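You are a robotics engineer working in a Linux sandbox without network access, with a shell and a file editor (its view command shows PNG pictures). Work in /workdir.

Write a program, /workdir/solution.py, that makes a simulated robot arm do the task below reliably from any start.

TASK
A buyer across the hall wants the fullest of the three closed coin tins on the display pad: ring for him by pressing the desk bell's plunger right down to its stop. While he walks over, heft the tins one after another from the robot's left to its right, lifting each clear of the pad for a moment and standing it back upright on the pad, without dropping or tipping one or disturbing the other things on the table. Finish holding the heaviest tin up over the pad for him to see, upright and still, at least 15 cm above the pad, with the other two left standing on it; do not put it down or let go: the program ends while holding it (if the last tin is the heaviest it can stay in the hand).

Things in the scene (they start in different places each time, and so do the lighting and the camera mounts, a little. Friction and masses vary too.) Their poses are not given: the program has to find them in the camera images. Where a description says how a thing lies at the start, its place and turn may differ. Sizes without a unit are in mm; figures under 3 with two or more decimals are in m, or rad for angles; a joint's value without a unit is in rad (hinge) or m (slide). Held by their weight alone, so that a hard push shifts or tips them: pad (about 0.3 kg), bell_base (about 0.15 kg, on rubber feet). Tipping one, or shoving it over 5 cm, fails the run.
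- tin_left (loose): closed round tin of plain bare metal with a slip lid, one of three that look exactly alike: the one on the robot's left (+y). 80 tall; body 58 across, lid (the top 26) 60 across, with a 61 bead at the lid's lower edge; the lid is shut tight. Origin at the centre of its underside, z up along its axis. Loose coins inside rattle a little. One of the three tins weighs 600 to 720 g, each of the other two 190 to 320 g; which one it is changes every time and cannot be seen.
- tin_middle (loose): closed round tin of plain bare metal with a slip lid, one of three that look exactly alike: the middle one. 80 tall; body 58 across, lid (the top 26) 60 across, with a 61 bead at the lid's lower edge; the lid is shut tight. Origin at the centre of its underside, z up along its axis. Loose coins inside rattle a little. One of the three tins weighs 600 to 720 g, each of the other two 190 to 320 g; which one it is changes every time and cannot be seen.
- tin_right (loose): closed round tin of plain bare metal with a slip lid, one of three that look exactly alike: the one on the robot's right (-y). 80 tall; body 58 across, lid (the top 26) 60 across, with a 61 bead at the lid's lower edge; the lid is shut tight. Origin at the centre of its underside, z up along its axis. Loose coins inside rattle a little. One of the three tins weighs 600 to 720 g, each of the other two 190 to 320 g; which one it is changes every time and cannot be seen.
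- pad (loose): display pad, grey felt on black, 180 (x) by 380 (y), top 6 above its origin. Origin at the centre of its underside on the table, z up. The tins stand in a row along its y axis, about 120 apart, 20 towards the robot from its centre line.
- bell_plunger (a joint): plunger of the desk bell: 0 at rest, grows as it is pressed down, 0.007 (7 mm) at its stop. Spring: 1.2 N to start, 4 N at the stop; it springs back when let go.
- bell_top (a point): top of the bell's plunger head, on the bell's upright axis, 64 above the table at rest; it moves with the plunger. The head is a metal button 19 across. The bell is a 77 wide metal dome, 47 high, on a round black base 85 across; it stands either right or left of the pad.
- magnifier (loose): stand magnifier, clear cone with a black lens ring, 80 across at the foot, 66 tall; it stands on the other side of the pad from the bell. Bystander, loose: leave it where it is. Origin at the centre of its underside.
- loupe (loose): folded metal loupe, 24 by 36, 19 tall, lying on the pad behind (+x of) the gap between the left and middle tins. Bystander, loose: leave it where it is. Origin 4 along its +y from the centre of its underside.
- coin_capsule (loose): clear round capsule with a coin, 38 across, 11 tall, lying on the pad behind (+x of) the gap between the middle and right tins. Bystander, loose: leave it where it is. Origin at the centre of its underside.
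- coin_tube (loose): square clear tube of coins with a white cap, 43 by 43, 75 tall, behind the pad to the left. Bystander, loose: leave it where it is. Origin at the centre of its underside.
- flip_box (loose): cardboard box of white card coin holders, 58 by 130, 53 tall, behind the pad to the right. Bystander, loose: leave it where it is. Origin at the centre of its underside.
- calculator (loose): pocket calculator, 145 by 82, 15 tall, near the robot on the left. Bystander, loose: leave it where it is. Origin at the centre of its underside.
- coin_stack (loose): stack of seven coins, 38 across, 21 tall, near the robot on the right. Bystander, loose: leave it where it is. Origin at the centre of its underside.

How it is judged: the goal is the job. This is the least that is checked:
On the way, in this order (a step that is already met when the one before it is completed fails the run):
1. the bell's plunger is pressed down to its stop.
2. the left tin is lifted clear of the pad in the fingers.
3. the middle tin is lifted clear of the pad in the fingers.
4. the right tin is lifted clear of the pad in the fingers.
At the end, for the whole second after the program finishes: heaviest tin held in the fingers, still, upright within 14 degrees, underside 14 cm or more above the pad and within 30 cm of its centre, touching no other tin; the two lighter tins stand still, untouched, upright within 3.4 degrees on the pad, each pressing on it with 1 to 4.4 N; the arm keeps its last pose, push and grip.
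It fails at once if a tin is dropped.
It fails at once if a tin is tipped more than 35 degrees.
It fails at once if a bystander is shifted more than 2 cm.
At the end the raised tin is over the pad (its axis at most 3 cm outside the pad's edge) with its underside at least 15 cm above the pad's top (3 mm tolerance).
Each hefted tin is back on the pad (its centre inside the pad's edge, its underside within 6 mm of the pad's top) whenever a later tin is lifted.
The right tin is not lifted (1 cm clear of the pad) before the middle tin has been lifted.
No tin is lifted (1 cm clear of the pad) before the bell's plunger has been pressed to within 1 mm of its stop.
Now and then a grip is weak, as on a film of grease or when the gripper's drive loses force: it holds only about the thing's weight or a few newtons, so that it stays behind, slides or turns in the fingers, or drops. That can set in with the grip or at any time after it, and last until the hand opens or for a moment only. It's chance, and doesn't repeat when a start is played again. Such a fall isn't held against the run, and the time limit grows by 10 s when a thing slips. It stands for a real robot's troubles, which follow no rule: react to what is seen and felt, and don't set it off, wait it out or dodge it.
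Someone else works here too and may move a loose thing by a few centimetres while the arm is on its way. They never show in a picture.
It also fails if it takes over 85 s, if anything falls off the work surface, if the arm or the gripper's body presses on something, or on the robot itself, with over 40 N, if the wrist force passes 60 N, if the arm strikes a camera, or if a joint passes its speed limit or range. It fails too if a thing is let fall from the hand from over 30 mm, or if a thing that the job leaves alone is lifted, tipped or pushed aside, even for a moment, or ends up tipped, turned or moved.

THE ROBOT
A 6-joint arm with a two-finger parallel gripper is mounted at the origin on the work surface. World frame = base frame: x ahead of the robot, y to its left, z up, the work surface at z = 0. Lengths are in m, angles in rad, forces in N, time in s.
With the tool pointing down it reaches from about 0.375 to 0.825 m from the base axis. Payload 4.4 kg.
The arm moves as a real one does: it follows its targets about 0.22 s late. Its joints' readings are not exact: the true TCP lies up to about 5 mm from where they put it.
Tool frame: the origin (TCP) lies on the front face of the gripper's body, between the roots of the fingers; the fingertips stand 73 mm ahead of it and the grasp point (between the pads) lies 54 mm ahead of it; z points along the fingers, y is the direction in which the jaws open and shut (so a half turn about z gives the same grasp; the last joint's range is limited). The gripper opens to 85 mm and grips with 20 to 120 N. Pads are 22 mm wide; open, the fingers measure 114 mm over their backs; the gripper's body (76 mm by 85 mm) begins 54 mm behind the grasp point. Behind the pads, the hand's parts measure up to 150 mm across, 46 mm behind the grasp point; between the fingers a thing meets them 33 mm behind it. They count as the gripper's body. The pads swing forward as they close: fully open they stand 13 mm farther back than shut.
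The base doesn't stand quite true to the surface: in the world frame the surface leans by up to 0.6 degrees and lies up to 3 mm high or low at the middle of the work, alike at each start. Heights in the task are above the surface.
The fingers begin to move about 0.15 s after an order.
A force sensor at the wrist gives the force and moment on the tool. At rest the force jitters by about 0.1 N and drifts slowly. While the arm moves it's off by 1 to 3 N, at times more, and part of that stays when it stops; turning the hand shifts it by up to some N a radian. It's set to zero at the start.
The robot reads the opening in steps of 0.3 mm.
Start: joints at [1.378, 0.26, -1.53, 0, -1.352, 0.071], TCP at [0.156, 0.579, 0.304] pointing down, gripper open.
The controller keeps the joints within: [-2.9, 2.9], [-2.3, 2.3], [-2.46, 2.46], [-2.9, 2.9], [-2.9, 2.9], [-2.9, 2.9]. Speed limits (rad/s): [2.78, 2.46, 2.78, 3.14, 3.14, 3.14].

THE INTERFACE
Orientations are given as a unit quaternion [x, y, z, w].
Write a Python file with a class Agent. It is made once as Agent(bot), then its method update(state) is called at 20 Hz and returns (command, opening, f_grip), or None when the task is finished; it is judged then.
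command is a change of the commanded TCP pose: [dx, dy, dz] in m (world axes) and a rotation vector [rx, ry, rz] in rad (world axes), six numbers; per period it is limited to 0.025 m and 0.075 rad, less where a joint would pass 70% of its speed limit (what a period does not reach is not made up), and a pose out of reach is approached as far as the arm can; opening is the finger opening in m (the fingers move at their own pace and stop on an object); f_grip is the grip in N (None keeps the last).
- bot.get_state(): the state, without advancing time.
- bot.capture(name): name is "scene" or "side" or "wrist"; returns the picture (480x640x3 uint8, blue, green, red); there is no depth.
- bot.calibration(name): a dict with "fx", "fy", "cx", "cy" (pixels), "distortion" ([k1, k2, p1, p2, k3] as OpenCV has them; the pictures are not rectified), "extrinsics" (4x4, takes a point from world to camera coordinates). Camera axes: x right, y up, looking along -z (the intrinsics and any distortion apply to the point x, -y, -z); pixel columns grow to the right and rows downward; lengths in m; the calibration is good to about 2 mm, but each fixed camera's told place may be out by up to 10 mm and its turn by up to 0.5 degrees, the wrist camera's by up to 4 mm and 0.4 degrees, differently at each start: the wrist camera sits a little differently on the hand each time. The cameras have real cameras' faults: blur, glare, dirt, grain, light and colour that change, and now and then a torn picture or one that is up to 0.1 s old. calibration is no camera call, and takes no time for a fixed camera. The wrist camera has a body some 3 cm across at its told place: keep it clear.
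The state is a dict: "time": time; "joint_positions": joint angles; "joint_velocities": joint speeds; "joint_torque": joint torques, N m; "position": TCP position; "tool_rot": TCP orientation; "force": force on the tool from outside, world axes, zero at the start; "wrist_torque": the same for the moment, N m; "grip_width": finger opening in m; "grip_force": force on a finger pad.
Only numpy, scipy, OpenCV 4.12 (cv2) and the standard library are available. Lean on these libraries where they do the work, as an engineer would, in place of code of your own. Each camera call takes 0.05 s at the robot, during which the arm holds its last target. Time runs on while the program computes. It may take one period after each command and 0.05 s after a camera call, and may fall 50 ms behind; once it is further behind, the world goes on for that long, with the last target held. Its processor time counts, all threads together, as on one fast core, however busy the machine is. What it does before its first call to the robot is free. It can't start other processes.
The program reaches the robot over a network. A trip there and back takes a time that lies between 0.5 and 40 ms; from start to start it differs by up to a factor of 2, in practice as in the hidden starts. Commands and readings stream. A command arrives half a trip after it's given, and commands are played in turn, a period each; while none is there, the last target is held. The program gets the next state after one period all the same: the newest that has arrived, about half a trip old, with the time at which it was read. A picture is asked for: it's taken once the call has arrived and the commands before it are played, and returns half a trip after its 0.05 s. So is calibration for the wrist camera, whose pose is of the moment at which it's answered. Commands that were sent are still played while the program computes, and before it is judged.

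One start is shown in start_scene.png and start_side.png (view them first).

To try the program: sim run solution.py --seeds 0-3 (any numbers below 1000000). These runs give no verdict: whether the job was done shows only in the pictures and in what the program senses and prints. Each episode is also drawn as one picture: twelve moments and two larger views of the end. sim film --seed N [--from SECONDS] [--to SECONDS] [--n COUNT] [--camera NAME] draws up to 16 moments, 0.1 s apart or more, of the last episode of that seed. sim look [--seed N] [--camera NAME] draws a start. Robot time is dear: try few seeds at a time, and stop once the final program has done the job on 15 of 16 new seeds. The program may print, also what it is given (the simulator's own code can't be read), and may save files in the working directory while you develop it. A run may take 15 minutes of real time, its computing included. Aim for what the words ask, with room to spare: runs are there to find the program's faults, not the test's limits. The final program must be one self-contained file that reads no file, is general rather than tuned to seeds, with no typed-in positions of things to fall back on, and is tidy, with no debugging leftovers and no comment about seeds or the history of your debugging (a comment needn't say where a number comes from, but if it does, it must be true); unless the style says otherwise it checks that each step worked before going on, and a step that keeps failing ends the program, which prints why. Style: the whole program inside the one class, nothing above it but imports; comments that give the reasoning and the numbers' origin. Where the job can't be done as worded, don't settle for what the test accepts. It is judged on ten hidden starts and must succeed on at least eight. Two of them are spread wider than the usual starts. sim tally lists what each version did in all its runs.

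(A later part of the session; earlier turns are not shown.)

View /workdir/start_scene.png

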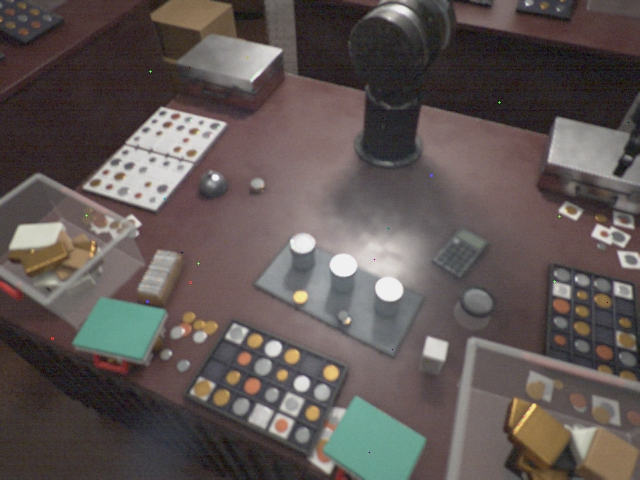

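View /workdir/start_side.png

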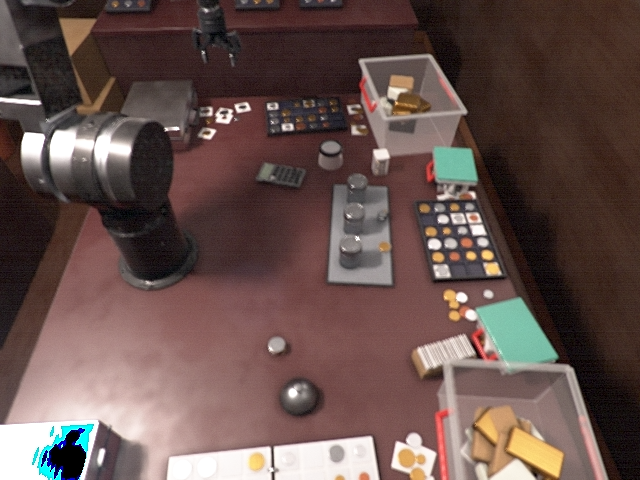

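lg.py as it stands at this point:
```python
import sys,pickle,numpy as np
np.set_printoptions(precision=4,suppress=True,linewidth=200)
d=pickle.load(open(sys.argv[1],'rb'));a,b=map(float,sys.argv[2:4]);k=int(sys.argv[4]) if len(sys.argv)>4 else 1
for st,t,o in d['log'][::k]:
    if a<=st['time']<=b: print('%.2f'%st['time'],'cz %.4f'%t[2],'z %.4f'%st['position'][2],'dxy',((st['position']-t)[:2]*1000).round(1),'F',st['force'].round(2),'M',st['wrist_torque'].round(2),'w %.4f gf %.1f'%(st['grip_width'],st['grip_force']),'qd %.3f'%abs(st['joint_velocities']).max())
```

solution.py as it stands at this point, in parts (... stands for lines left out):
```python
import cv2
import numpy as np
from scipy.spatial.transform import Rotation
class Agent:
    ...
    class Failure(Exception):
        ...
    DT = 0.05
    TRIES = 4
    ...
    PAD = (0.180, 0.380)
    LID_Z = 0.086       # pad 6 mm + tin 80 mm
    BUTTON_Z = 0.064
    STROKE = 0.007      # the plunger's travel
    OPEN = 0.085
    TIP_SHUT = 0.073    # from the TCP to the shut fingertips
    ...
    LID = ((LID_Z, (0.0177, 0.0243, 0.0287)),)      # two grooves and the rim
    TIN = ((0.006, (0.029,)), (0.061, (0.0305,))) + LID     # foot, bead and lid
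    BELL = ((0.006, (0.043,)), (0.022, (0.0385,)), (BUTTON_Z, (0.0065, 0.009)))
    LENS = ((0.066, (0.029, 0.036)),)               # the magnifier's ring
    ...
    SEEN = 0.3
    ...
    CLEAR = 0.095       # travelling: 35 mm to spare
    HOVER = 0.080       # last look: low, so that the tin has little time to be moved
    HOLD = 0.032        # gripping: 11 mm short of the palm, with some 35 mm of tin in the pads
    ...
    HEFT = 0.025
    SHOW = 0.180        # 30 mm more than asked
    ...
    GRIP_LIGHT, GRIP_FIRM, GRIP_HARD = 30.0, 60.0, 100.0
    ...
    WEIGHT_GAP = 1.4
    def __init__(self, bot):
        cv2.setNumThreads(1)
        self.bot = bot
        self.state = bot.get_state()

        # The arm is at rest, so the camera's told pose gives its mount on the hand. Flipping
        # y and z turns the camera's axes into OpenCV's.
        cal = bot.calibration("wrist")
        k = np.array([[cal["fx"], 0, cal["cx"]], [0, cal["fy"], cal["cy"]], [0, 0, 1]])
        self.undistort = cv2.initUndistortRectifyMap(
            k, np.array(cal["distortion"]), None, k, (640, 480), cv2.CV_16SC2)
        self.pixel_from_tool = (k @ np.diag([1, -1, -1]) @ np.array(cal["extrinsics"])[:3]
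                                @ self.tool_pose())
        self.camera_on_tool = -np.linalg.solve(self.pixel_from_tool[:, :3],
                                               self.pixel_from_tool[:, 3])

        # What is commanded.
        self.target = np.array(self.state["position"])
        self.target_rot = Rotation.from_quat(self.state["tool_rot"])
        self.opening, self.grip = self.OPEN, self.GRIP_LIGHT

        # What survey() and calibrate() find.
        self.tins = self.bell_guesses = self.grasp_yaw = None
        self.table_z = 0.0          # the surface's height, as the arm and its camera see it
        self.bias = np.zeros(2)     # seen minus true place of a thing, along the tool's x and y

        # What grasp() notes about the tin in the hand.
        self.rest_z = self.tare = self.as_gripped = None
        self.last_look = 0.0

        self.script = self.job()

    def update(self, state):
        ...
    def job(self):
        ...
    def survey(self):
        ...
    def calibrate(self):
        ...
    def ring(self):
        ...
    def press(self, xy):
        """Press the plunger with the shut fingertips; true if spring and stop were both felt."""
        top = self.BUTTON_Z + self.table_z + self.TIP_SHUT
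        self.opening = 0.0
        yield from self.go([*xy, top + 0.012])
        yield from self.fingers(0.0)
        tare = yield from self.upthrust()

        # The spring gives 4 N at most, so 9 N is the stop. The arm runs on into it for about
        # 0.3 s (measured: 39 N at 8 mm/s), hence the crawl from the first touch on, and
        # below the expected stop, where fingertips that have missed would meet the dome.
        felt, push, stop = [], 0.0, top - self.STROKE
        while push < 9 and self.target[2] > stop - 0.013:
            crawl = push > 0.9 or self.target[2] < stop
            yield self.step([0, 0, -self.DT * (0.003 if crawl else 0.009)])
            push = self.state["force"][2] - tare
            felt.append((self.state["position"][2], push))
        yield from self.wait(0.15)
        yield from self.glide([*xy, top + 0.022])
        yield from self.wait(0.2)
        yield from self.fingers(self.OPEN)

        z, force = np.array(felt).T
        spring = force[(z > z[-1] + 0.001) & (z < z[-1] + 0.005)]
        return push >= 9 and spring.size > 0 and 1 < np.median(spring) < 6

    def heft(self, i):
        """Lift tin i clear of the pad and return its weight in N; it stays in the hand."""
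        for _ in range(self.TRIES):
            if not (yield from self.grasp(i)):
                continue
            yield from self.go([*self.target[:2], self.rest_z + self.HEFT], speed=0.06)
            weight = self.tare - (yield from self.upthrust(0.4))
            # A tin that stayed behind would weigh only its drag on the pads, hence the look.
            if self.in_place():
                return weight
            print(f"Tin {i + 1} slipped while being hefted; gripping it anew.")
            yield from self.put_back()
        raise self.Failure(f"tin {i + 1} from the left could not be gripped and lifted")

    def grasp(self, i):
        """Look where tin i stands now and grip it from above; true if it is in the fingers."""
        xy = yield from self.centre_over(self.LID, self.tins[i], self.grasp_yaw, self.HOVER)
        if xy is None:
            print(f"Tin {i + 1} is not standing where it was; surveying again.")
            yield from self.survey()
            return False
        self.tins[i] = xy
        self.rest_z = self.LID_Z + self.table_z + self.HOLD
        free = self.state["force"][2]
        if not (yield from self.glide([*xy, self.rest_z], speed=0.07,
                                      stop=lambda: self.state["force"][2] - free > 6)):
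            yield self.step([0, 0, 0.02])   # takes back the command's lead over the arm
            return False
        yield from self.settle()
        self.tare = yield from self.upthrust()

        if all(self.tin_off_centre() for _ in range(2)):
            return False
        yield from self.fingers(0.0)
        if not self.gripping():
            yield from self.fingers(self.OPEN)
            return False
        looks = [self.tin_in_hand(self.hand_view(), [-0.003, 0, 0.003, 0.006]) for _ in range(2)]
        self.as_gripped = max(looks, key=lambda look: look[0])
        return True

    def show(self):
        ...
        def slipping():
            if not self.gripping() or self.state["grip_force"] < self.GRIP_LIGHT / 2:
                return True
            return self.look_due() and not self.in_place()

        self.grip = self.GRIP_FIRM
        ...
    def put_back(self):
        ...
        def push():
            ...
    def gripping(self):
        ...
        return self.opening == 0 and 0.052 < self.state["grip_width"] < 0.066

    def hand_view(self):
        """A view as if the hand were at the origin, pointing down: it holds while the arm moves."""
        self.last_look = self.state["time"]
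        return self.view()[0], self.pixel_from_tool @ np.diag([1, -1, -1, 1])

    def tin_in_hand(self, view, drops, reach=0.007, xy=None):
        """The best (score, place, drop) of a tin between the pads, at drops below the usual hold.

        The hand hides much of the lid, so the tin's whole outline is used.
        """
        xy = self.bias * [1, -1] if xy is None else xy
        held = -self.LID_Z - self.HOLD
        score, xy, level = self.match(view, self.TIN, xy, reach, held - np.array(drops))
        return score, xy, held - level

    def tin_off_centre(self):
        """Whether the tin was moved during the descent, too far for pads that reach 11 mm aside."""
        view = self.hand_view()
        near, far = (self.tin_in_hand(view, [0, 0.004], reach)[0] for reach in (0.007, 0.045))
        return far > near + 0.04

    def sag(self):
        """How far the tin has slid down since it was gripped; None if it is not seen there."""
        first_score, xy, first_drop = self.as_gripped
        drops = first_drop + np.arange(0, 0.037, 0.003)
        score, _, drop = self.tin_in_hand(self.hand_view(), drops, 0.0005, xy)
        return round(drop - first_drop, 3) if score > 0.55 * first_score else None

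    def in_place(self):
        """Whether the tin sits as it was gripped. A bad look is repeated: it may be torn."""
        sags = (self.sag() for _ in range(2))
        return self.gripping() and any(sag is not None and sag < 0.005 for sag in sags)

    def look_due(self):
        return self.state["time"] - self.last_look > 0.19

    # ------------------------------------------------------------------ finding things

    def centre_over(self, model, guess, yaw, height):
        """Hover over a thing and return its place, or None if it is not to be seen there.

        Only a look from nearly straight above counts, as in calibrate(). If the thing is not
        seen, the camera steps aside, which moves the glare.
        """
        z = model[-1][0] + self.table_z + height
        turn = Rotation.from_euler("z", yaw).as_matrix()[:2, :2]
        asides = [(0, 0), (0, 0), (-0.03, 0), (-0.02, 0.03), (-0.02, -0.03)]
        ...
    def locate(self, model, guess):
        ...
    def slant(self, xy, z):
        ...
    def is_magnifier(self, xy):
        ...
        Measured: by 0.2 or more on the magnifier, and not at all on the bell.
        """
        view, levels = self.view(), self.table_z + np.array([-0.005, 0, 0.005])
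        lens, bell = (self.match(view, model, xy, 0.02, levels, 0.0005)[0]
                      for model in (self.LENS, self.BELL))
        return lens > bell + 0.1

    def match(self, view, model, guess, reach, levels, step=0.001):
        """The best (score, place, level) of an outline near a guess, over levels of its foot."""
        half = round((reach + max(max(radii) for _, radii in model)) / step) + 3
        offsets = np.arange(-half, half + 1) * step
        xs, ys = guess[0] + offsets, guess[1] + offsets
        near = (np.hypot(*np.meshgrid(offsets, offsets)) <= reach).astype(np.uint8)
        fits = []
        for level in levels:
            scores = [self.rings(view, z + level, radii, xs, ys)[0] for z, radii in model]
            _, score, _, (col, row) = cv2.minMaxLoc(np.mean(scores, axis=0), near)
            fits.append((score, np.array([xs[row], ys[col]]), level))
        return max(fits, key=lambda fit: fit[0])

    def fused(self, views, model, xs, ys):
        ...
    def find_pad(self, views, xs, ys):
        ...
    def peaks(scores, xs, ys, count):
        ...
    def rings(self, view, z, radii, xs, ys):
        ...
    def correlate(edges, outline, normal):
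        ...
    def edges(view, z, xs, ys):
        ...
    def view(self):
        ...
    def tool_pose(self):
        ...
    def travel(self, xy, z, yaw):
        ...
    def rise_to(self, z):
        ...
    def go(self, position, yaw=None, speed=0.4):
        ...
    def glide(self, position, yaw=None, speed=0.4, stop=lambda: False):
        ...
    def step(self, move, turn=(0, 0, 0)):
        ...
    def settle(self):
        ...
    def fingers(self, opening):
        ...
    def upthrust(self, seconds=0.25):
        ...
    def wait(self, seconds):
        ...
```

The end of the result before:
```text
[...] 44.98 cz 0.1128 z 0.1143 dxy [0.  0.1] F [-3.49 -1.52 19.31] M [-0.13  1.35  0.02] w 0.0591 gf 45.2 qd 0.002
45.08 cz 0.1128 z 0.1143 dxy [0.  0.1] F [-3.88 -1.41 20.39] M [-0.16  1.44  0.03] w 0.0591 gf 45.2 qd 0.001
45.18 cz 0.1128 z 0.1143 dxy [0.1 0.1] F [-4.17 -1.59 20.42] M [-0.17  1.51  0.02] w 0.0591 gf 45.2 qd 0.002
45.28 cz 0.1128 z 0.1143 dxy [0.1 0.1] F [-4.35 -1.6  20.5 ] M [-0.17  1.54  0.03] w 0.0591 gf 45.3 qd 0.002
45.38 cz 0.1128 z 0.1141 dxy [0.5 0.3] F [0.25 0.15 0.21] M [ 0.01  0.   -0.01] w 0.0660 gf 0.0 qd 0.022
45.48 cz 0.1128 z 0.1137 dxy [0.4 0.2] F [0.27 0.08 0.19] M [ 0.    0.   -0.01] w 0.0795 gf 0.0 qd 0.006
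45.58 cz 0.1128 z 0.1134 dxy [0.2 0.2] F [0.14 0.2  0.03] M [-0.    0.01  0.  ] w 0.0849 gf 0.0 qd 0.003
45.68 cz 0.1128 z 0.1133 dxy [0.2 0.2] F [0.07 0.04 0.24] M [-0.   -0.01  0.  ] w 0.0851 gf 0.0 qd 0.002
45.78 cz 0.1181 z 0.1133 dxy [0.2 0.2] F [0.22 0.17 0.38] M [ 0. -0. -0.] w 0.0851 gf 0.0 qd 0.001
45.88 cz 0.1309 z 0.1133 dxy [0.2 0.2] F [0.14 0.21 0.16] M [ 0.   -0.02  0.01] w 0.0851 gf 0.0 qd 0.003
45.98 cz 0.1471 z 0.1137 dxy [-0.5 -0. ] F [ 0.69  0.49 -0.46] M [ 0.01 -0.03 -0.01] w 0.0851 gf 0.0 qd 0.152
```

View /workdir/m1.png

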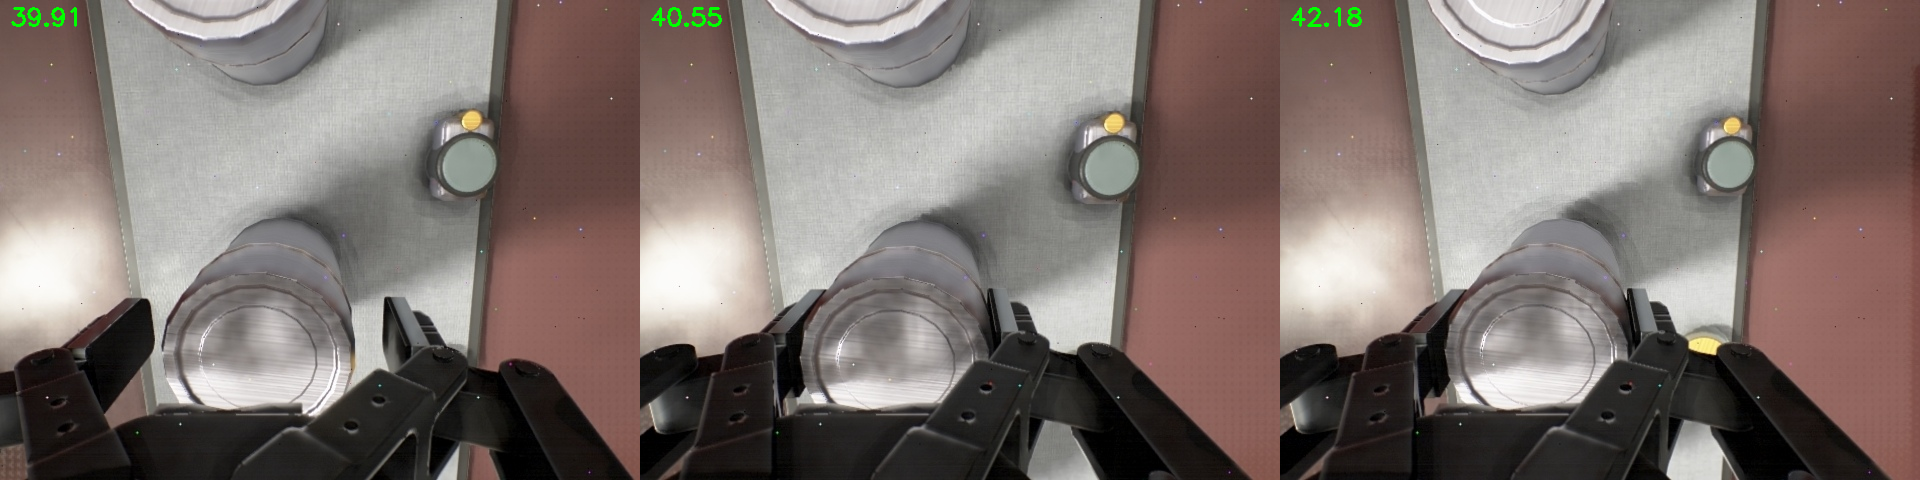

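```bash
cd /workdir; cat > ed.py <<'E'
import re
s=open('solution.py').read()
def rep(a,b):
    global s
    assert s.count(a)==1,a
    s=s.replace(a,b)
def fn(name,body):
    global s
    m=re.search(r'    def %s\(.*?\n\n(?=    (def |# ---|@static))'%name,s,re.S); assert m,name
    s=s[:m.start()]+(body.lstrip('\n')+'\n' if body else '')+s[m.end():]
def save(): open('solution.py','w').write(s)
E
python3 - <<'E'
exec(open('ed.py').read())
fn('hand_view','');fn('tin_in_hand','')
fn('tin_off_centre','''
    def tin_off_centre(self):
        """Whether the tin was moved during the descent, too far for pads that reach 11 mm aside.

        The hand now hides much of the lid, so the tin's whole outline is used.
        """
        view, levels = self.view(), self.table_z + np.array([-0.006, -0.002])
        middle = self.target[:2] + self.tool_pose()[:2, :2] @ self.bias
        near, far = (self.match(view, self.TIN, middle, reach, levels, window=0.045)[0]
                     for reach in (0.009, 0.045))
        return far > near + 0.05

    def lid_patch(self, image, drop=0.0, margin=0):
        """The edge pattern of the part of a held lid that the hand leaves in sight.

        It is cut from the lid's plane in the tool frame, 36 by 40 mm in cells of 0.5 mm, so it
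        stays the same while the arm moves. Band-passing the slopes takes the lighting out.
        """
        step = 0.0005
        warp = self.pixel_from_tool @ [[0, step, -0.002], [step, 0, -0.020 - margin * step],
                                       [0, 0, self.HOLD + 0.002 + drop], [0, 0, 1]]
        patch = cv2.warpPerspective(image, warp, (80 + 2 * margin, 72),
                                    flags=cv2.WARP_INVERSE_MAP | cv2.INTER_LINEAR)
        grey = cv2.GaussianBlur(patch.mean(axis=2, dtype=np.float32), (0, 0), 1)
        slope = np.sqrt(cv2.magnitude(cv2.Sobel(grey, -1, 1, 0), cv2.Sobel(grey, -1, 0, 1)))
        return cv2.GaussianBlur(slope, (0, 0), 1.5) - cv2.GaussianBlur(slope, (0, 0), 8)
''')
fn('sag','''
    def sag(self):
        """How far the tin has slid down since it was gripped; None if two looks do not find it.

        Measured: the lid as gripped correlates over 0.6 at the right drop, and mostly under
        0.5 elsewhere.
        """
        for _ in range(2):
            image = self.view()[0]
            self.last_look = self.state["time"]
            score, drop = max(
                (cv2.matchTemplate(self.lid_patch(image, drop, margin=3), self.lid_as_gripped,
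                                   cv2.TM_CCOEFF_NORMED).max(), drop)
                for drop in 0.0015 * np.arange(-2, 26))
            if score > 0.55:
                if drop == 0 and score < 0.8:   # it has not moved, but the light on it has
                    self.lid_as_gripped = self.lid_patch(image)
                return max(drop, 0)
        return None
''')
fn('in_place','''
    def held_within(self, limit):
        """Whether the tin is in the fingers and has slid no farther than the limit."""
        sag = self.sag() if self.gripping() else None
        return sag is not None and sag <= limit
''')
rep("self.as_gripped = None","self.lid_as_gripped = None")
rep('''        looks = [self.tin_in_hand(self.hand_view(), [-0.003, 0, 0.003, 0.006]) for _ in range(2)]
        self.as_gripped = max(looks, key=lambda look: look[0])
''','''        yield from self.wait(0.1)   # a picture may be this old
        self.lid_as_gripped = self.lid_patch(self.view()[0])
''')
rep('''            if self.in_place():
                return weight''','''            # One that has slid 8 mm at most still hangs well clear of the pad.
            if self.held_within(0.008):
                return weight''')
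rep('''            return self.look_due() and not self.in_place()

''','''            return self.look_due() and not self.held_within(limit)

        limit = (self.sag() or 0) + 0.004
''')
rep("stop - 0.013","stop - 0.016")
rep("self.target[2] < stop\n","self.target[2] < stop - 0.005\n")
rep("# below the expected stop, where","# well below the expected stop, where")
rep('''levels, step=0.001):
        """The best (score, place, level) of an outline near a guess, over levels of its foot."""
        half = round((reach + max(''','''levels, step=0.001, window=None):
        """The best (score, place, level) of an outline near a guess, over levels of the surface.

        The grain is judged from the window (by default the reach), so only scores from like
        windows can be compared.
        """
        half = round(((window or reach) + max(''')
save()
w=open('wrap.txt').read()
w=w.replace("levels,step=.001):","levels,step=.001,window=None):").replace("levels,step)","levels,step,window)")
w=w.replace("    def heft(s,i):","""    def sag(s):
        r=super().sag(); s.ev('sag',r)
        if r!=0 and r!=getattr(s,'_ls',0): print('%.1f sag'%s.state['time'],r)
        s._ls=r; return r
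    def tin_off_centre(s):
        r=super().tin_off_centre()
        if r: print('%.1f off centre'%s.state['time'])
        return r
    def locate(s,m,g):
        r=super().locate(m,g)
        if r is None or np.linalg.norm(r-g)>.015: print('%.1f locate'%s.state['time'],'bell' if m is s.BELL else 'lid',g,r)
        return r
    def heft(s,i):""")
open('wrap.txt','w').write(w)
E
rm data/r_42* data/r_46*; cat solution.py wrap.txt > dev.py; sim run dev.py --seeds 4,7,8,9
```

```text
seed 4: ran (62.71 s, 1.23 s of it while the program computed)
  peaks (forces smoothed over 0.04 s; joint_speed as a share of its limit): {'wrist_N': 27.86, 'joint_speed': 0.6}
  printed:
    press True peak 17.3 stop err -1.4
    Holding up tin 2 from the left; weights [2.1 7.2 2.6] N.
    /workdir/data/r_5069256924.pkl bias [0.0008 0.0005] table -0.0079 lift 0.180
seed 7: ran (61.89 s, 0.76 s of it while the program computed)
  peaks (forces smoothed over 0.04 s; joint_speed as a share of its limit): {'wrist_N': 31.6, 'joint_speed': 0.58}
  printed:
    press True peak 15.5 stop err -7.4
    Holding up tin 2 from the left; weights [2.8 6.9 2.4] N.
    /workdir/data/r_5067297159.pkl bias [-0.0002 -0.0005] table -0.0021 lift 0.180
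seed 8: ran (52.98 s, 1.14 s of it while the program computed)
  peaks (forces smoothed over 0.04 s; joint_speed as a share of its limit): {'wrist_N': 31.95, 'joint_speed': 0.39}
  printed:
    press True peak 14.1 stop err 0.3
    49.6 sag 0.0015
    Holding up tin 3 from the left; weights [2.3 2.8 6. ] N.
    /workdir/data/r_5052305851.pkl bias [-0.0009 -0.0005] table -0.0037 lift 0.180
seed 9: ran (64.78 s, 1.09 s of it while the program computed)
  peaks (forces smoothed over 0.04 s; joint_speed as a share of its limit): {'wrist_N': 28.8, 'joint_speed': 0.58}
  printed:
    press True peak 14.8 stop err -8.8
    41.6 sag 0.0015
    Holding up tin 2 from the left; weights [2.3 6.6 3.2] N.
    /workdir/data/r_5079371032.pkl bias [0.0007 0.0021] table -0.0009 lift 0.180
seed 4 drawn, picture: /workdir/pics/film_21_4.png
seed 7 drawn, picture: /workdir/pics/film_21_7.png
seed 8 drawn, picture: /workdir/pics/film_21_8.png
seed 9 drawn, picture: /workdir/pics/film_21_9.png
4 run
```

View /workdir/pics/film_21_9.png

```bash
cd /workdir; python3 lg.py data/r_5079371032.pkl 16 39 3
```

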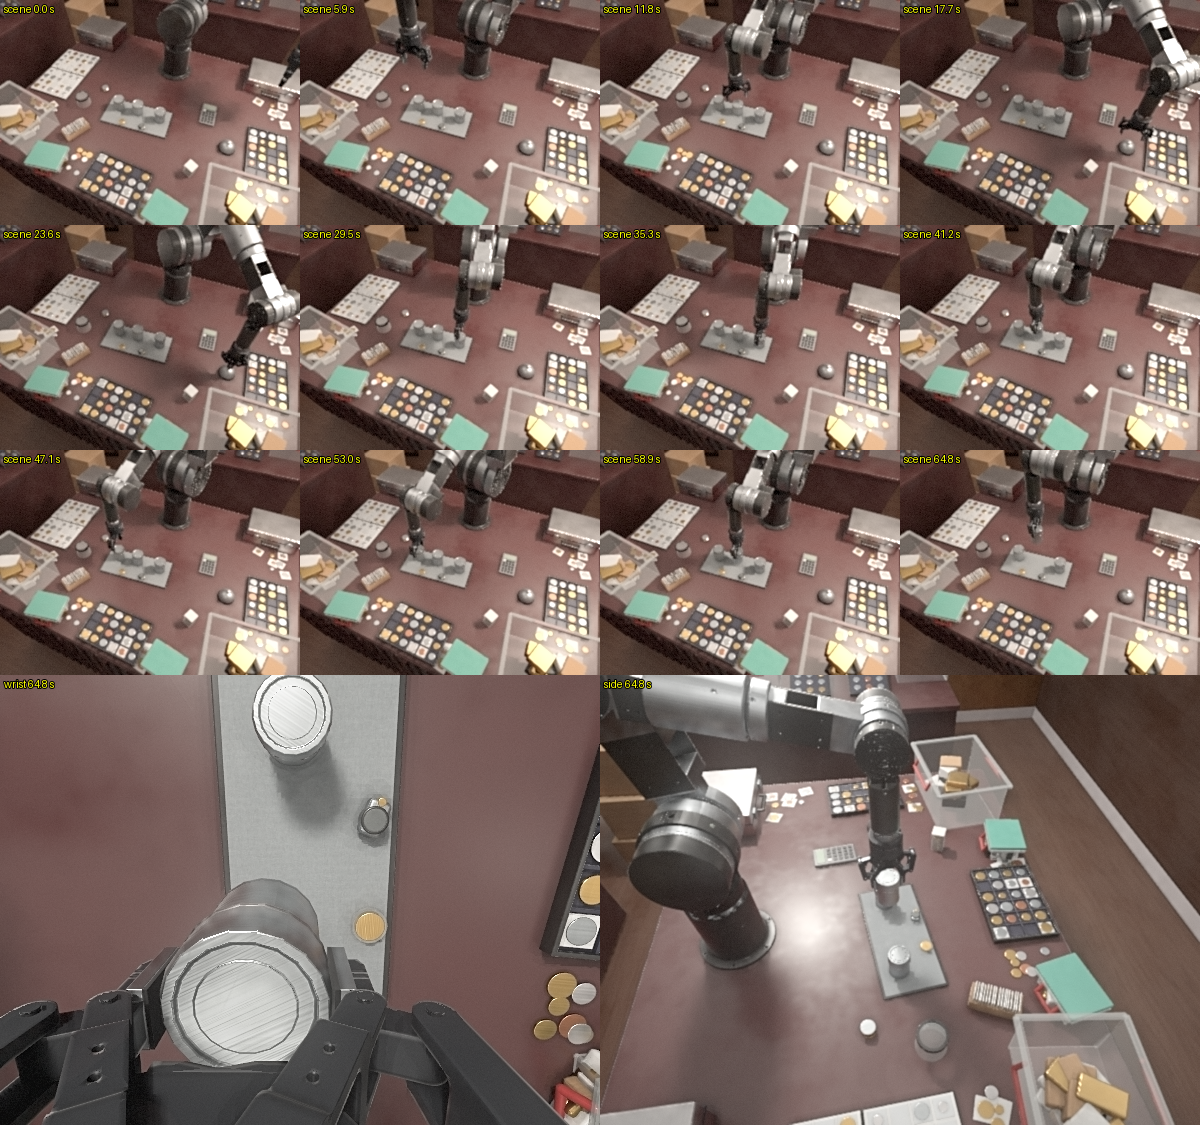

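```text
16.02 cz 0.1805 z 0.1852 dxy [   5.7 -105.2] F [-0.58 -0.34 -0.6 ] M [-0.    0.03  0.  ] w 0.0851 gf 0.0 qd 1.828
16.18 cz 0.1804 z 0.1860 dxy [   6.5 -104. ] F [-0.62  0.17 -0.92] M [-0.    0.01  0.  ] w 0.0851 gf 0.0 qd 1.813
16.32 cz 0.1803 z 0.1859 dxy [  7.5 -98.3] F [-0.11 -0.7   0.39] M [ 0.01 -0.02  0.  ] w 0.0851 gf 0.0 qd 1.711
16.48 cz 0.1803 z 0.1851 dxy [  6.7 -89.2] F [ 0.56  0.28 -0.43] M [0.02 0.   0.01] w 0.0851 gf 0.0 qd 1.546
16.62 cz 0.1802 z 0.1847 dxy [  5.9 -75.8] F [-0.28  0.3   0.01] M [0.02 0.   0.01] w 0.0851 gf 0.0 qd 1.327
16.77 cz 0.1802 z 0.1842 dxy [  4.9 -58.2] F [-1.34 -0.5   0.25] M [0.04 0.02 0.01] w 0.0851 gf 0.0 qd 1.061
16.93 cz 0.1801 z 0.1835 dxy [  3.7 -36.4] F [-0.65 -0.23 -1.18] M [0.03 0.   0.01] w 0.0851 gf 0.0 qd 0.755
17.07 cz 0.1758 z 0.1829 dxy [  2.6 -14.4] F [-0.36 -0.48 -0.63] M [0.04 0.01 0.02] w 0.0851 gf 0.0 qd 0.406
17.23 cz 0.1625 z 0.1814 dxy [ 1.9 -4.4] F [-0.62 -0.21 -0.02] M [ 0.01 -0.03  0.02] w 0.0851 gf 0.0 qd 0.148
17.38 cz 0.1581 z 0.1749 dxy [ 0.6 -1.9] F [-0.22 -0.3   0.11] M [0.   0.01 0.02] w 0.0851 gf 0.0 qd 0.156
17.52 cz 0.1581 z 0.1658 dxy [1.2 0.7] F [-0.35 -0.85 -0.65] M [0. 0. 0.] w 0.0851 gf 0.0 qd 0.086
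17.68 cz 0.1581 z 0.1609 dxy [1.1 1.5] F [-0.27 -0.48 -0.11] M [-0.   -0.01  0.02] w 0.0851 gf 0.0 qd 0.031
17.82 cz 0.1581 z 0.1593 dxy [0.2 0.9] F [-0.63 -0.18 -0.25] M [0.   0.01 0.  ] w 0.0851 gf 0.0 qd 0.025
18.43 cz 0.1574 z 0.1585 dxy [-0.3 -0.1] F [-0.5  -0.41 -0.16] M [-0.01 -0.   -0.01] w 0.0851 gf 0.0 qd 0.002
18.57 cz 0.1507 z 0.1585 dxy [-2.4 -4.5] F [-0.28 -0.19 -0.26] M [-0.01  0.    0.  ] w 0.0846 gf 0.0 qd 0.012
18.73 cz 0.1481 z 0.1560 dxy [-3.5 -5.5] F [-0.17 -0.38  0.47] M [-0.01  0.    0.  ] w 0.0646 gf 0.0 qd 0.077
18.88 cz 0.1481 z 0.1484 dxy [-3.2 -4. ] F [-0.43  0.1  -0.31] M [0.   0.01 0.  ] w 0.0423 gf 0.0 qd 0.114
19.02 cz 0.1481 z 0.1458 dxy [-1.2 -1.5] F [-0.46 -0.47 -0.29] M [0.01 0.   0.02] w 0.0184 gf 0.0 qd 0.032
19.18 cz 0.1481 z 0.1464 dxy [-0.5 -0.8] F [-0.5  -0.73 -0.13] M [0.   0.   0.02] w 0.0000 gf 0.0 qd 0.002
19.32 cz 0.1481 z 0.1464 dxy [-0.5 -0.7] F [-0.08 -0.56 -0.19] M [ 0.01 -0.01  0.03] w 0.0000 gf 0.0 qd 0.003
19.48 cz 0.1481 z 0.1464 dxy [-0.5 -0.7] F [-0.18 -0.47 -0.2 ] M [ 0.   -0.02  0.01] w 0.0000 gf 0.0 qd 0.001
19.62 cz 0.1481 z 0.1469 dxy [-0.2 -0.4] F [-0.69 -0.38 -0.16] M [0.   0.   0.01] w 0.0000 gf 0.0 qd 0.014
19.77 cz 0.1477 z 0.1486 dxy [0.4 0.3] F [-0.25 -0.29  0.02] M [-0.    0.02  0.02] w 0.0000 gf 0.0 qd 0.012
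19.93 cz 0.1463 z 0.1493 dxy [0.6 0.5] F [-0.31 -0.52 -0.26] M [-0.01 -0.02  0.01] w 0.0000 gf 0.0 qd 0.002
20.07 cz 0.1450 z 0.1493 dxy [1. 1.] F [-0.28 -0.37 -0.22] M [ 0.  0. -0.] w 0.0000 gf 0.0 qd 0.012
20.23 cz 0.1436 z 0.1493 dxy [1.3 1.3] F [-0.53 -0.41 -0.33] M [-0.01  0.    0.  ] w 0.0000 gf 0.0 qd 0.015
20.38 cz 0.1423 z 0.1494 dxy [1.8 1.8] F [-0.54 -0.12 -0.43] M [0.   0.01 0.02] w 0.0000 gf 0.0 qd 0.015
20.52 cz 0.1409 z 0.1481 dxy [2. 2.] F [-0.39 -0.87 -0.11] M [ 0.01 -0.    0.01] w 0.0000 gf 0.0 qd 0.028
20.68 cz 0.1396 z 0.1449 dxy [1.7 1.8] F [ 0.08 -0.12  0.03] M [-0.01  0.   -0.01] w 0.0000 gf 0.0 qd 0.031
20.82 cz 0.1382 z 0.1425 dxy [1.5 1.6] F [-0.24 -0.37 -0.09] M [0.01 0.01 0.01] w 0.0000 gf 0.0 qd 0.018
20.98 cz 0.1369 z 0.1402 dxy [0.6 0.5] F [-0.15 -0.8  -0.13] M [-0.01 -0.01 -0.01] w 0.0000 gf 0.0 qd 0.017
21.12 cz 0.1355 z 0.1388 dxy [0.4 0.3] F [-0.41 -0.38 -0.41] M [-0.01 -0.01  0.02] w 0.0000 gf 0.0 qd 0.015
21.27 cz 0.1342 z 0.1374 dxy [0.4 0.3] F [-0.55 -0.23 -0.43] M [-0.01  0.    0.01] w 0.0000 gf 0.0 qd 0.018
21.43 cz 0.1328 z 0.1358 dxy [0.3 0.2] F [-0.62 -0.37 -0.11] M [-0.01  0.01  0.02] w 0.0000 gf 0.0 qd 0.014
21.57 cz 0.1315 z 0.1343 dxy [0.2 0.1] F [-0.36 -0.29 -0.42] M [-0.01  0.    0.01] w 0.0000 gf 0.0 qd 0.014
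21.73 cz 0.1301 z 0.1331 dxy [0.2 0.1] F [-0.4  -0.21 -0.2 ] M [-0.01  0.    0.01] w 0.0000 gf 0.0 qd 0.015
21.88 cz 0.1288 z 0.1317 dxy [-0.   0.3] F [-0.37 -0.05 -0.52] M [-0.    0.01 -0.  ] w 0.0000 gf 0.0 qd 0.015
22.02 cz 0.1274 z 0.1303 dxy [-0.   0.3] F [-0.23 -0.3  -0.11] M [-0.01 -0.01  0.01] w 0.0000 gf 0.0 qd 0.015
22.18 cz 0.1261 z 0.1289 dxy [-0.1  0.3] F [-0.38 -0.32 -0.12] M [ 0.01  0.01 -0.  ] w 0.0000 gf 0.0 qd 0.016
22.32 cz 0.1247 z 0.1276 dxy [-0.   0.3] F [-0.82 -0.31  0.84] M [-0.01  0.01  0.03] w 0.0000 gf 0.6 qd 0.013
22.48 cz 0.1243 z 0.1263 dxy [-0.   0.3] F [-0.53 -0.58  1.42] M [-0.06  0.05  0.01] w -0.0000 gf 0.8 qd 0.014
22.62 cz 0.1238 z 0.1253 dxy [-0.   0.3] F [-0.6  -0.61  1.9 ] M [-0.04  0.03  0.01] w -0.0000 gf 1.0 qd 0.008
22.77 cz 0.1234 z 0.1248 dxy [-0.   0.3] F [-0.72 -0.87  2.14] M [-0.09  0.09  0.02] w -0.0000 gf 1.1 qd 0.006
22.93 cz 0.1229 z 0.1244 dxy [-0.   0.3] F [-1.19 -1.    2.17] M [-0.1   0.11  0.02] w -0.0000 gf 1.2 qd 0.005
23.07 cz 0.1225 z 0.1239 dxy [-0.   0.3] F [-1.04 -1.14  2.47] M [-0.1   0.12  0.01] w -0.0000 gf 1.3 qd 0.004
23.23 cz 0.1220 z 0.1234 dxy [-0.   0.3] F [-1.16 -1.    2.37] M [-0.13  0.12 -0.  ] w -0.0000 gf 1.4 qd 0.004
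23.38 cz 0.1216 z 0.1229 dxy [-0.   0.3] F [-1.   -0.93  2.86] M [-0.13  0.11  0.  ] w -0.0000 gf 1.5 qd 0.004
23.52 cz 0.1211 z 0.1225 dxy [-0.   0.3] F [-0.84 -1.    2.93] M [-0.13  0.14  0.  ] w -0.0000 gf 1.6 qd 0.004
23.68 cz 0.1207 z 0.1220 dxy [-0.   0.3] F [-0.97 -1.04  3.11] M [-0.15  0.15  0.02] w -0.0000 gf 1.7 qd 0.004
23.82 cz 0.1202 z 0.1216 dxy [-0.   0.3] F [-1.3  -1.35  3.12] M [-0.17  0.16  0.  ] w -0.0000 gf 1.8 qd 0.006
23.98 cz 0.1198 z 0.1211 dxy [-0.   0.3] F [-1.32 -1.33  3.56] M [-0.18  0.18  0.03] w -0.0000 gf 1.8 qd 0.004
24.12 cz 0.1193 z 0.1207 dxy [-0.1  0.3] F [-1.47 -1.66  4.  ] M [-0.2   0.2   0.01] w -0.0000 gf 2.3 qd 0.004
24.27 cz 0.1190 z 0.1204 dxy [-0.   0.3] F [-2.54 -2.25 10.68] M [-0.35  0.44  0.01] w -0.0000 gf 5.5 qd 0.004
24.43 cz 0.1204 z 0.1203 dxy [0.  0.4] F [-3.57 -3.19 13.97] M [-0.51  0.65  0.  ] w -0.0000 gf 7.2 qd 0.001
24.57 cz 0.1353 z 0.1203 dxy [0.  0.4] F [-3.83 -3.47 14.73] M [-0.51  0.68  0.02] w -0.0000 gf 7.6 qd 0.002
24.73 cz 0.1532 z 0.1210 dxy [-0.4 -0.1] F [1.25 1.3  2.84] M [ 0.29 -0.27  0.  ] w 0.0000 gf 1.8 qd 0.104
24.88 cz 0.1581 z 0.1304 dxy [-3.8 -3.8] F [-0.64 -0.07 -1.72] M [-0.03  0.01 -0.  ] w 0.0000 gf 0.0 qd 0.203
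25.02 cz 0.1581 z 0.1501 dxy [-1.4 -1.2] F [-0.64 -0.04  0.12] M [0.   0.   0.02] w 0.0000 gf 0.0 qd 0.137
25.18 cz 0.1581 z 0.1603 dxy [0.9 1.4] F [-0.14 -0.04  0.61] M [ 0.   -0.02  0.01] w 0.0000 gf 0.0 qd 0.031
25.32 cz 0.1581 z 0.1605 dxy [0.5 0.9] F [-0.5  -0.26 -0.17] M [ 0.01 -0.    0.02] w 0.0146 gf 0.0 qd 0.008
25.48 cz 0.1581 z 0.1605 dxy [0.3 0.7] F [-0.26 -0.51 -0.08] M [-0.01 -0.    0.01] w 0.0370 gf 0.0 qd 0.004
25.62 cz 0.1581 z 0.1600 dxy [0.1 0.5] F [-0.27 -0.54  0.06] M [-0. -0. -0.] w 0.0593 gf 0.0 qd 0.016
25.77 cz 0.1581 z 0.1586 dxy [-0.2  0.1] F [-0.42 -0.62 -0.25] M [-0.01 -0.01  0.01] w 0.0801 gf 0.0 qd 0.012
25.93 cz 0.1581 z 0.1581 dxy [-0.3  0. ] F [-0.44 -0.62 -0.37] M [ 0.01 -0.01  0.02] w 0.0851 gf 0.0 qd 0.001
26.07 cz 0.1625 z 0.1581 dxy [-0.3  0. ] F [-0.7  -0.55 -0.35] M [-0.   -0.02  0.  ] w 0.0851 gf 0.0 qd 0.001
26.23 cz 0.1758 z 0.1590 dxy [-0.4 -0. ] F [-0.22 -0.46 -0.32] M [ 0.01 -0.03  0.01] w 0.0851 gf 0.0 qd 0.062
26.38 cz 0.1801 z 0.1630 dxy [-1.1 -0.2] F [-0.17 -0.46 -0.95] M [-0.01 -0.    0.  ] w 0.0851 gf 0.0 qd 0.113
26.52 cz 0.1801 z 0.1744 dxy [ 0.7 10.8] F [-0.15 -0.43  0.97] M [-0.01 -0.03  0.01] w 0.0851 gf 0.0 qd 0.110
26.68 cz 0.1801 z 0.1843 dxy [ 3.2 32.4] F [0.02 0.11 0.18] M [ 0.05 -0.01  0.  ] w 0.0851 gf 0.0 qd 0.342
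26.82 cz 0.1801 z 0.1855 dxy [ 3.2 48.6] F [-0.37 -0.19 -0.36] M [ 0.03 -0.01  0.01] w 0.0851 gf 0.0 qd 0.682
26.98 cz 0.1801 z 0.1841 dxy [ 3.4 60.1] F [-0.37  0.45  0.44] M [ 0.03 -0.    0.01] w 0.0851 gf 0.0 qd 0.999
27.12 cz 0.1801 z 0.1849 dxy [ 4.7 69.6] F [-0.35 -1.04 -1.14] M [ 0.02 -0.01  0.  ] w 0.0851 gf 0.0 qd 1.270
27.27 cz 0.1801 z 0.1858 dxy [ 5.9 75.5] F [ 0.31 -0.26 -0.24] M [ 0.02 -0.    0.01] w 0.0851 gf 0.0 qd 1.479
27.43 cz 0.1801 z 0.1863 dxy [ 6.6 77.7] F [ 0.18 -1.3  -0.78] M [ 0.01 -0.01  0.  ] w 0.0851 gf 0.0 qd 1.626
27.57 cz 0.1801 z 0.1866 dxy [ 7.1 76.4] F [ 0.11 -0.96 -0.3 ] M [ 0.   -0.01 -0.01] w 0.0851 gf 0.0 qd 1.693
27.73 cz 0.1801 z 0.1868 dxy [ 7.2 71.5] F [-1.59  0.9  -0.16] M [0.   0.   0.01] w 0.0851 gf 0.0 qd 1.684
27.88 cz 0.1801 z 0.1869 dxy [ 6.9 63.1] F [-0.73  0.11 -0.89] M [-0.01  0.   -0.  ] w 0.0851 gf 0.0 qd 1.582
28.02 cz 0.1801 z 0.1868 dxy [ 6.2 51.3] F [-0.25 -0.4  -1.04] M [-0.01 -0.   -0.01] w 0.0851 gf 0.0 qd 1.382
28.18 cz 0.1801 z 0.1867 dxy [ 5.1 35.9] F [-0.7  -0.75 -0.22] M [-0.02  0.01 -0.  ] w 0.0851 gf 0.0 qd 1.081
28.32 cz 0.1790 z 0.1865 dxy [ 3.7 17.8] F [ 0.19 -0.2  -0.88] M [-0.  0.  0.] w 0.0851 gf 0.0 qd 0.680
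28.48 cz 0.1690 z 0.1861 dxy [2.8 6.9] F [-0.73 -0.66 -0.05] M [-0.02  0.04 -0.  ] w 0.0851 gf 0.0 qd 0.272
28.62 cz 0.1651 z 0.1821 dxy [3.9 3.7] F [ 0.1  -0.31 -0.21] M [-0.01  0.    0.01] w 0.0851 gf 0.0 qd 0.129
28.77 cz 0.1651 z 0.1725 dxy [1.3 1.4] F [-0.38  0.05 -0.09] M [0. 0. 0.] w 0.0851 gf 0.0 qd 0.097
28.93 cz 0.1651 z 0.1661 dxy [-0.3  0. ] F [-0.71 -0.57 -1.05] M [-0.01 -0.    0.  ] w 0.0851 gf 0.0 qd 0.040
29.07 cz 0.1651 z 0.1654 dxy [ 0.1 -0.3] F [-0.   -0.1  -0.46] M [ 0.01 -0.    0.01] w 0.0851 gf 0.0 qd 0.008
29.41 cz 0.1625 z 0.1652 dxy [0. 0.] F [ 0.13  0.08 -0.27] M [ 0.01 -0.01 -0.01] w 0.0851 gf 0.0 qd 0.010
29.56 cz 0.1556 z 0.1643 dxy [-0.6 -0.4] F [-0.23 -0.5  -0.28] M [ 0.01  0.01 -0.  ] w 0.0851 gf 0.0 qd 0.043
29.71 cz 0.1462 z 0.1627 dxy [ 0.5 -0.4] F [-0.42 -0.29  0.34] M [-0.01 -0.02  0.  ] w 0.0851 gf 0.0 qd 0.091
29.86 cz 0.1360 z 0.1551 dxy [ 0.4 -0.9] F [-0.53 -0.48  0.12] M [ 0.   -0.02  0.01] w 0.0851 gf 0.0 qd 0.138
30.01 cz 0.1267 z 0.1432 dxy [-0.8 -1.5] F [-0.13  0.44 -0.19] M [-0.02  0.01 -0.01] w 0.0851 gf 0.0 qd 0.153
30.16 cz 0.1198 z 0.1326 dxy [-1.2 -1.9] F [ 0.04  0.17 -0.33] M [ 0.   -0.01 -0.  ] w 0.0851 gf 0.0 qd 0.139
30.31 cz 0.1171 z 0.1249 dxy [-0.6 -1.8] F [ 0.45 -0.17 -0.15] M [-0.01 -0.   -0.01] w 0.0851 gf 0.0 qd 0.106
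30.46 cz 0.1171 z 0.1200 dxy [-0.3 -0.7] F [-0.13 -0.35 -0.13] M [0.   0.01 0.  ] w 0.0851 gf 0.0 qd 0.053
30.61 cz 0.1171 z 0.1183 dxy [-0.1 -0. ] F [ 0.08 -0.33 -0.26] M [-0.    0.01  0.01] w 0.0851 gf 0.0 qd 0.015
30.76 cz 0.1171 z 0.1183 dxy [0.3 0.2] F [ 0.01 -0.17 -0.01] M [ 0.    0.01 -0.  ] w 0.0851 gf 0.0 qd 0.007
30.91 cz 0.1171 z 0.1183 dxy [0.4 0.3] F [-0.12 -0.03  0.01] M [-0.   -0.01  0.01] w 0.0851 gf 0.0 qd 0.002
31.15 cz 0.1171 z 0.1183 dxy [0.4 0.3] F [-0.21 -0.17 -0.04] M [ 0.   -0.   -0.01] w 0.0851 gf 0.0 qd 0.003
31.30 cz 0.1171 z 0.1177 dxy [0.2 0.2] F [-0.28  0.   -0.24] M [ 0.    0.   -0.01] w 0.0785 gf 0.0 qd 0.008
31.45 cz 0.1171 z 0.1176 dxy [0.2 0.2] F [-1.05 -0.31 19.79] M [-0.08  0.67 -0.02] w 0.0593 gf 28.3 qd 0.007
31.60 cz 0.1171 z 0.1176 dxy [0.1 0.2] F [-1.4   0.33 25.08] M [ 0.04  0.35 -0.01] w 0.0593 gf 28.9 qd 0.002
31.85 cz 0.1176 z 0.1176 dxy [0.1 0.2] F [-1.13  0.31 24.93] M [ 0.06  0.34 -0.01] w 0.0593 gf 28.9 qd 0.002
32.00 cz 0.1228 z 0.1176 dxy [0.1 0.2] F [-1.2   0.29 25.08] M [ 0.06  0.34 -0.01] w 0.0593 gf 28.9 qd 0.001
32.15 cz 0.1311 z 0.1176 dxy [0.1 0.2] F [-1.14  0.35 21.28] M [ 0.02  0.35 -0.01] w 0.0593 gf 28.6 qd 0.006
32.30 cz 0.1388 z 0.1201 dxy [-2.4 -0.4] F [-0.37 -0.33 -2.73] M [-0.01  0.03  0.  ] w 0.0593 gf 32.8 qd 0.148
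32.45 cz 0.1421 z 0.1283 dxy [-4.2 -0.9] F [-0.5  -0.08 -1.79] M [-0.01  0.    0.  ] w 0.0593 gf 32.8 qd 0.148
32.60 cz 0.1421 z 0.1384 dxy [-1.8 -0.3] F [-0.54  0.54 -1.97] M [-0.01  0.   -0.01] w 0.0593 gf 32.8 qd 0.081
32.75 cz 0.1421 z 0.1430 dxy [0.6 0.4] F [-0.08 -0.22 -2.28] M [ 0.    0.02 -0.  ] w 0.0593 gf 32.8 qd 0.026
32.90 cz 0.1421 z 0.1432 dxy [0.3 0.3] F [ 0.06 -0.36 -2.19] M [-0.01  0.02  0.01] w 0.0593 gf 32.8 qd 0.007
33.05 cz 0.1421 z 0.1432 dxy [0.1 0.3] F [-0.09 -0.32 -2.35] M [-0. -0. -0.] w 0.0593 gf 32.8 qd 0.003
33.20 cz 0.1421 z 0.1432 dxy [0.1 0.2] F [ 0.08 -0.48 -2.2 ] M [-0.01 -0.01  0.  ] w 0.0593 gf 32.8 qd 0.002
33.53 cz 0.1371 z 0.1435 dxy [0.5 0.4] F [ 0.09 -0.36 -2.2 ] M [-0.02 -0.01  0.02] w 0.0593 gf 32.8 qd 0.014
33.68 cz 0.1274 z 0.1426 dxy [0.3 0.3] F [ 0.28 -0.04 -1.89] M [ 0.   -0.02  0.01] w 0.0593 gf 32.8 qd 0.046
33.83 cz 0.1224 z 0.1369 dxy [2.3 0.8] F [ 0.01 -0.12 -1.48] M [ 0.01 -0.01  0.01] w 0.0593 gf 32.8 qd 0.138
33.98 cz 0.1198 z 0.1290 dxy [3. 1.] F [-0.13  0.17 -2.25] M [ 0.01 -0.02  0.  ] w 0.0593 gf 32.8 qd 0.092
34.13 cz 0.1185 z 0.1224 dxy [0.4 0.3] F [-0.24 -0.55 -2.47] M [-0.    0.02  0.01] w 0.0593 gf 32.8 qd 0.054
34.28 cz 0.1175 z 0.1205 dxy [0.1 0.2] F [ 0.13 -0.16 -2.53] M [ 0.    0.02 -0.01] w 0.0593 gf 32.8 qd 0.031
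34.43 cz 0.1171 z 0.1200 dxy [0.8 0.4] F [-0.28 -0.1  -2.26] M [ 0. -0. -0.] w 0.0593 gf 32.8 qd 0.020
34.58 cz 0.1171 z 0.1185 dxy [0.3 0.3] F [ 0.12 -0.1  -2.53] M [-0.01 -0.    0.01] w 0.0593 gf 32.8 qd 0.016
34.73 cz 0.1171 z 0.1177 dxy [0.1 0.2] F [0.18 0.36 9.56] M [ 0.06  0.18 -0.01] w 0.0593 gf 33.9 qd 0.002
34.88 cz 0.1171 z 0.1177 dxy [0.1 0.2] F [-0.4   0.28  9.96] M [ 0.03  0.26 -0.01] w 0.0593 gf 33.9 qd 0.002
35.03 cz 0.1171 z 0.1177 dxy [0.1 0.2] F [-0.02  0.03 -0.43] M [-0.01  0.01 -0.01] w 0.0732 gf 0.0 qd 0.001
35.18 cz 0.1171 z 0.1177 dxy [0.1 0.2] F [ 0.05  0.03 -0.26] M [-0.   -0.    0.01] w 0.0849 gf 0.0 qd 0.002
35.33 cz 0.1183 z 0.1177 dxy [0.1 0.2] F [-0.   -0.05 -0.36] M [0.01 0.   0.01] w 0.0851 gf 0.0 qd 0.001
35.48 cz 0.1334 z 0.1177 dxy [0.1 0.2] F [ 0.03 -0.03 -0.32] M [ 0.01 -0.01  0.  ] w 0.0851 gf 0.0 qd 0.001
35.63 cz 0.1564 z 0.1197 dxy [-2.7 -0.5] F [-0.55 -0.36 -1.1 ] M [-0.   -0.    0.01] w 0.0851 gf 0.0 qd 0.246
35.78 cz 0.1755 z 0.1348 dxy [-6.4 -1.4] F [-0.83  0.57 -0.8 ] M [-0.    0.03 -0.  ] w 0.0851 gf 0.0 qd 0.312
35.93 cz 0.1801 z 0.1626 dxy [-0.4  1.4] F [-0.06  0.76  0.04] M [ 0.02 -0.02 -0.  ] w 0.0851 gf 0.0 qd 0.272
36.08 cz 0.1801 z 0.1800 dxy [ 3.  19.2] F [0.59 0.46 0.31] M [ 0.01 -0.02 -0.01] w 0.0851 gf 0.0 qd 0.113
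36.23 cz 0.1801 z 0.1813 dxy [ 1.6 42.9] F [-0.32  0.79  0.06] M [0.06 0.03 0.01] w 0.0851 gf 0.0 qd 0.231
36.38 cz 0.1801 z 0.1815 dxy [ 3.3 55. ] F [ 0.51 -0.14 -0.32] M [ 0.02  0.01 -0.01] w 0.0851 gf 0.0 qd 0.415
36.53 cz 0.1801 z 0.1822 dxy [ 4.4 54.4] F [-0.41  0.11 -0.15] M [0.   0.01 0.01] w 0.0851 gf 0.0 qd 0.485
36.68 cz 0.1801 z 0.1824 dxy [ 3.8 39.7] F [-0.46 -0.54 -1.43] M [-0.02  0.   -0.01] w 0.0851 gf 0.0 qd 0.450
36.83 cz 0.1762 z 0.1824 dxy [ 2. 16.] F [ 0.07 -0.83 -0.16] M [-0.04  0.03 -0.01] w 0.0851 gf 0.0 qd 0.284
36.98 cz 0.1662 z 0.1815 dxy [0.4 4.6] F [-0.03 -0.62  0.41] M [-0.02 -0.01  0.01] w 0.0851 gf 0.0 qd 0.101
37.13 cz 0.1651 z 0.1762 dxy [2.1 2.1] F [-0.1  -0.19  0.05] M [ 0.01  0.   -0.01] w 0.0851 gf 0.0 qd 0.125
37.28 cz 0.1651 z 0.1683 dxy [1.  1.4] F [ 0.19  0.56 -0.14] M [ 0.  0. -0.] w 0.0851 gf 0.0 qd 0.057
37.43 cz 0.1651 z 0.1650 dxy [-0.6  0.9] F [-0.23 -0.03 -0.21] M [0.01 0.02 0.  ] w 0.0851 gf 0.0 qd 0.019
37.77 cz 0.1648 z 0.1649 dxy [-0.2  0.3] F [ 0.05  0.03 -0.43] M [ 0.01 -0.    0.  ] w 0.0851 gf 0.0 qd 0.002
37.92 cz 0.1606 z 0.1649 dxy [-0.   0.3] F [ 0.02  0.02 -0.58] M [-0. -0.  0.] w 0.0851 gf 0.0 qd 0.012
38.07 cz 0.1527 z 0.1642 dxy [0.5 0.3] F [ 0.05 -0.15 -0.12] M [ 0.01 -0.    0.01] w 0.0851 gf 0.0 qd 0.057
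38.22 cz 0.1428 z 0.1612 dxy [1.4 0.3] F [0.09 0.31 0.16] M [ 0. -0. -0.] w 0.0851 gf 0.0 qd 0.108
38.37 cz 0.1327 z 0.1521 dxy [1.1 0.3] F [0.12 0.27 0.25] M [ 0.01  0.01 -0.  ] w 0.0851 gf 0.0 qd 0.146
38.52 cz 0.1240 z 0.1397 dxy [-0.3  0.3] F [-0.62 -0.68 -0.2 ] M [ 0.01 -0.   -0.  ] w 0.0851 gf 0.0 qd 0.147
38.67 cz 0.1184 z 0.1296 dxy [-0.8  0.3] F [-0.1   0.08 -0.37] M [-0.01  0.   -0.01] w 0.0851 gf 0.0 qd 0.130
38.82 cz 0.1171 z 0.1228 dxy [-0.4  0.3] F [-0.2   0.12 -0.08] M [ 0.01  0.   -0.01] w 0.0851 gf 0.0 qd 0.090
38.97 cz 0.1171 z 0.1192 dxy [-0.2  0.2] F [-0.16 -0.13 -0.15] M [-0.01 -0.   -0.02] w 0.0851 gf 0.0 qd 0.036
```

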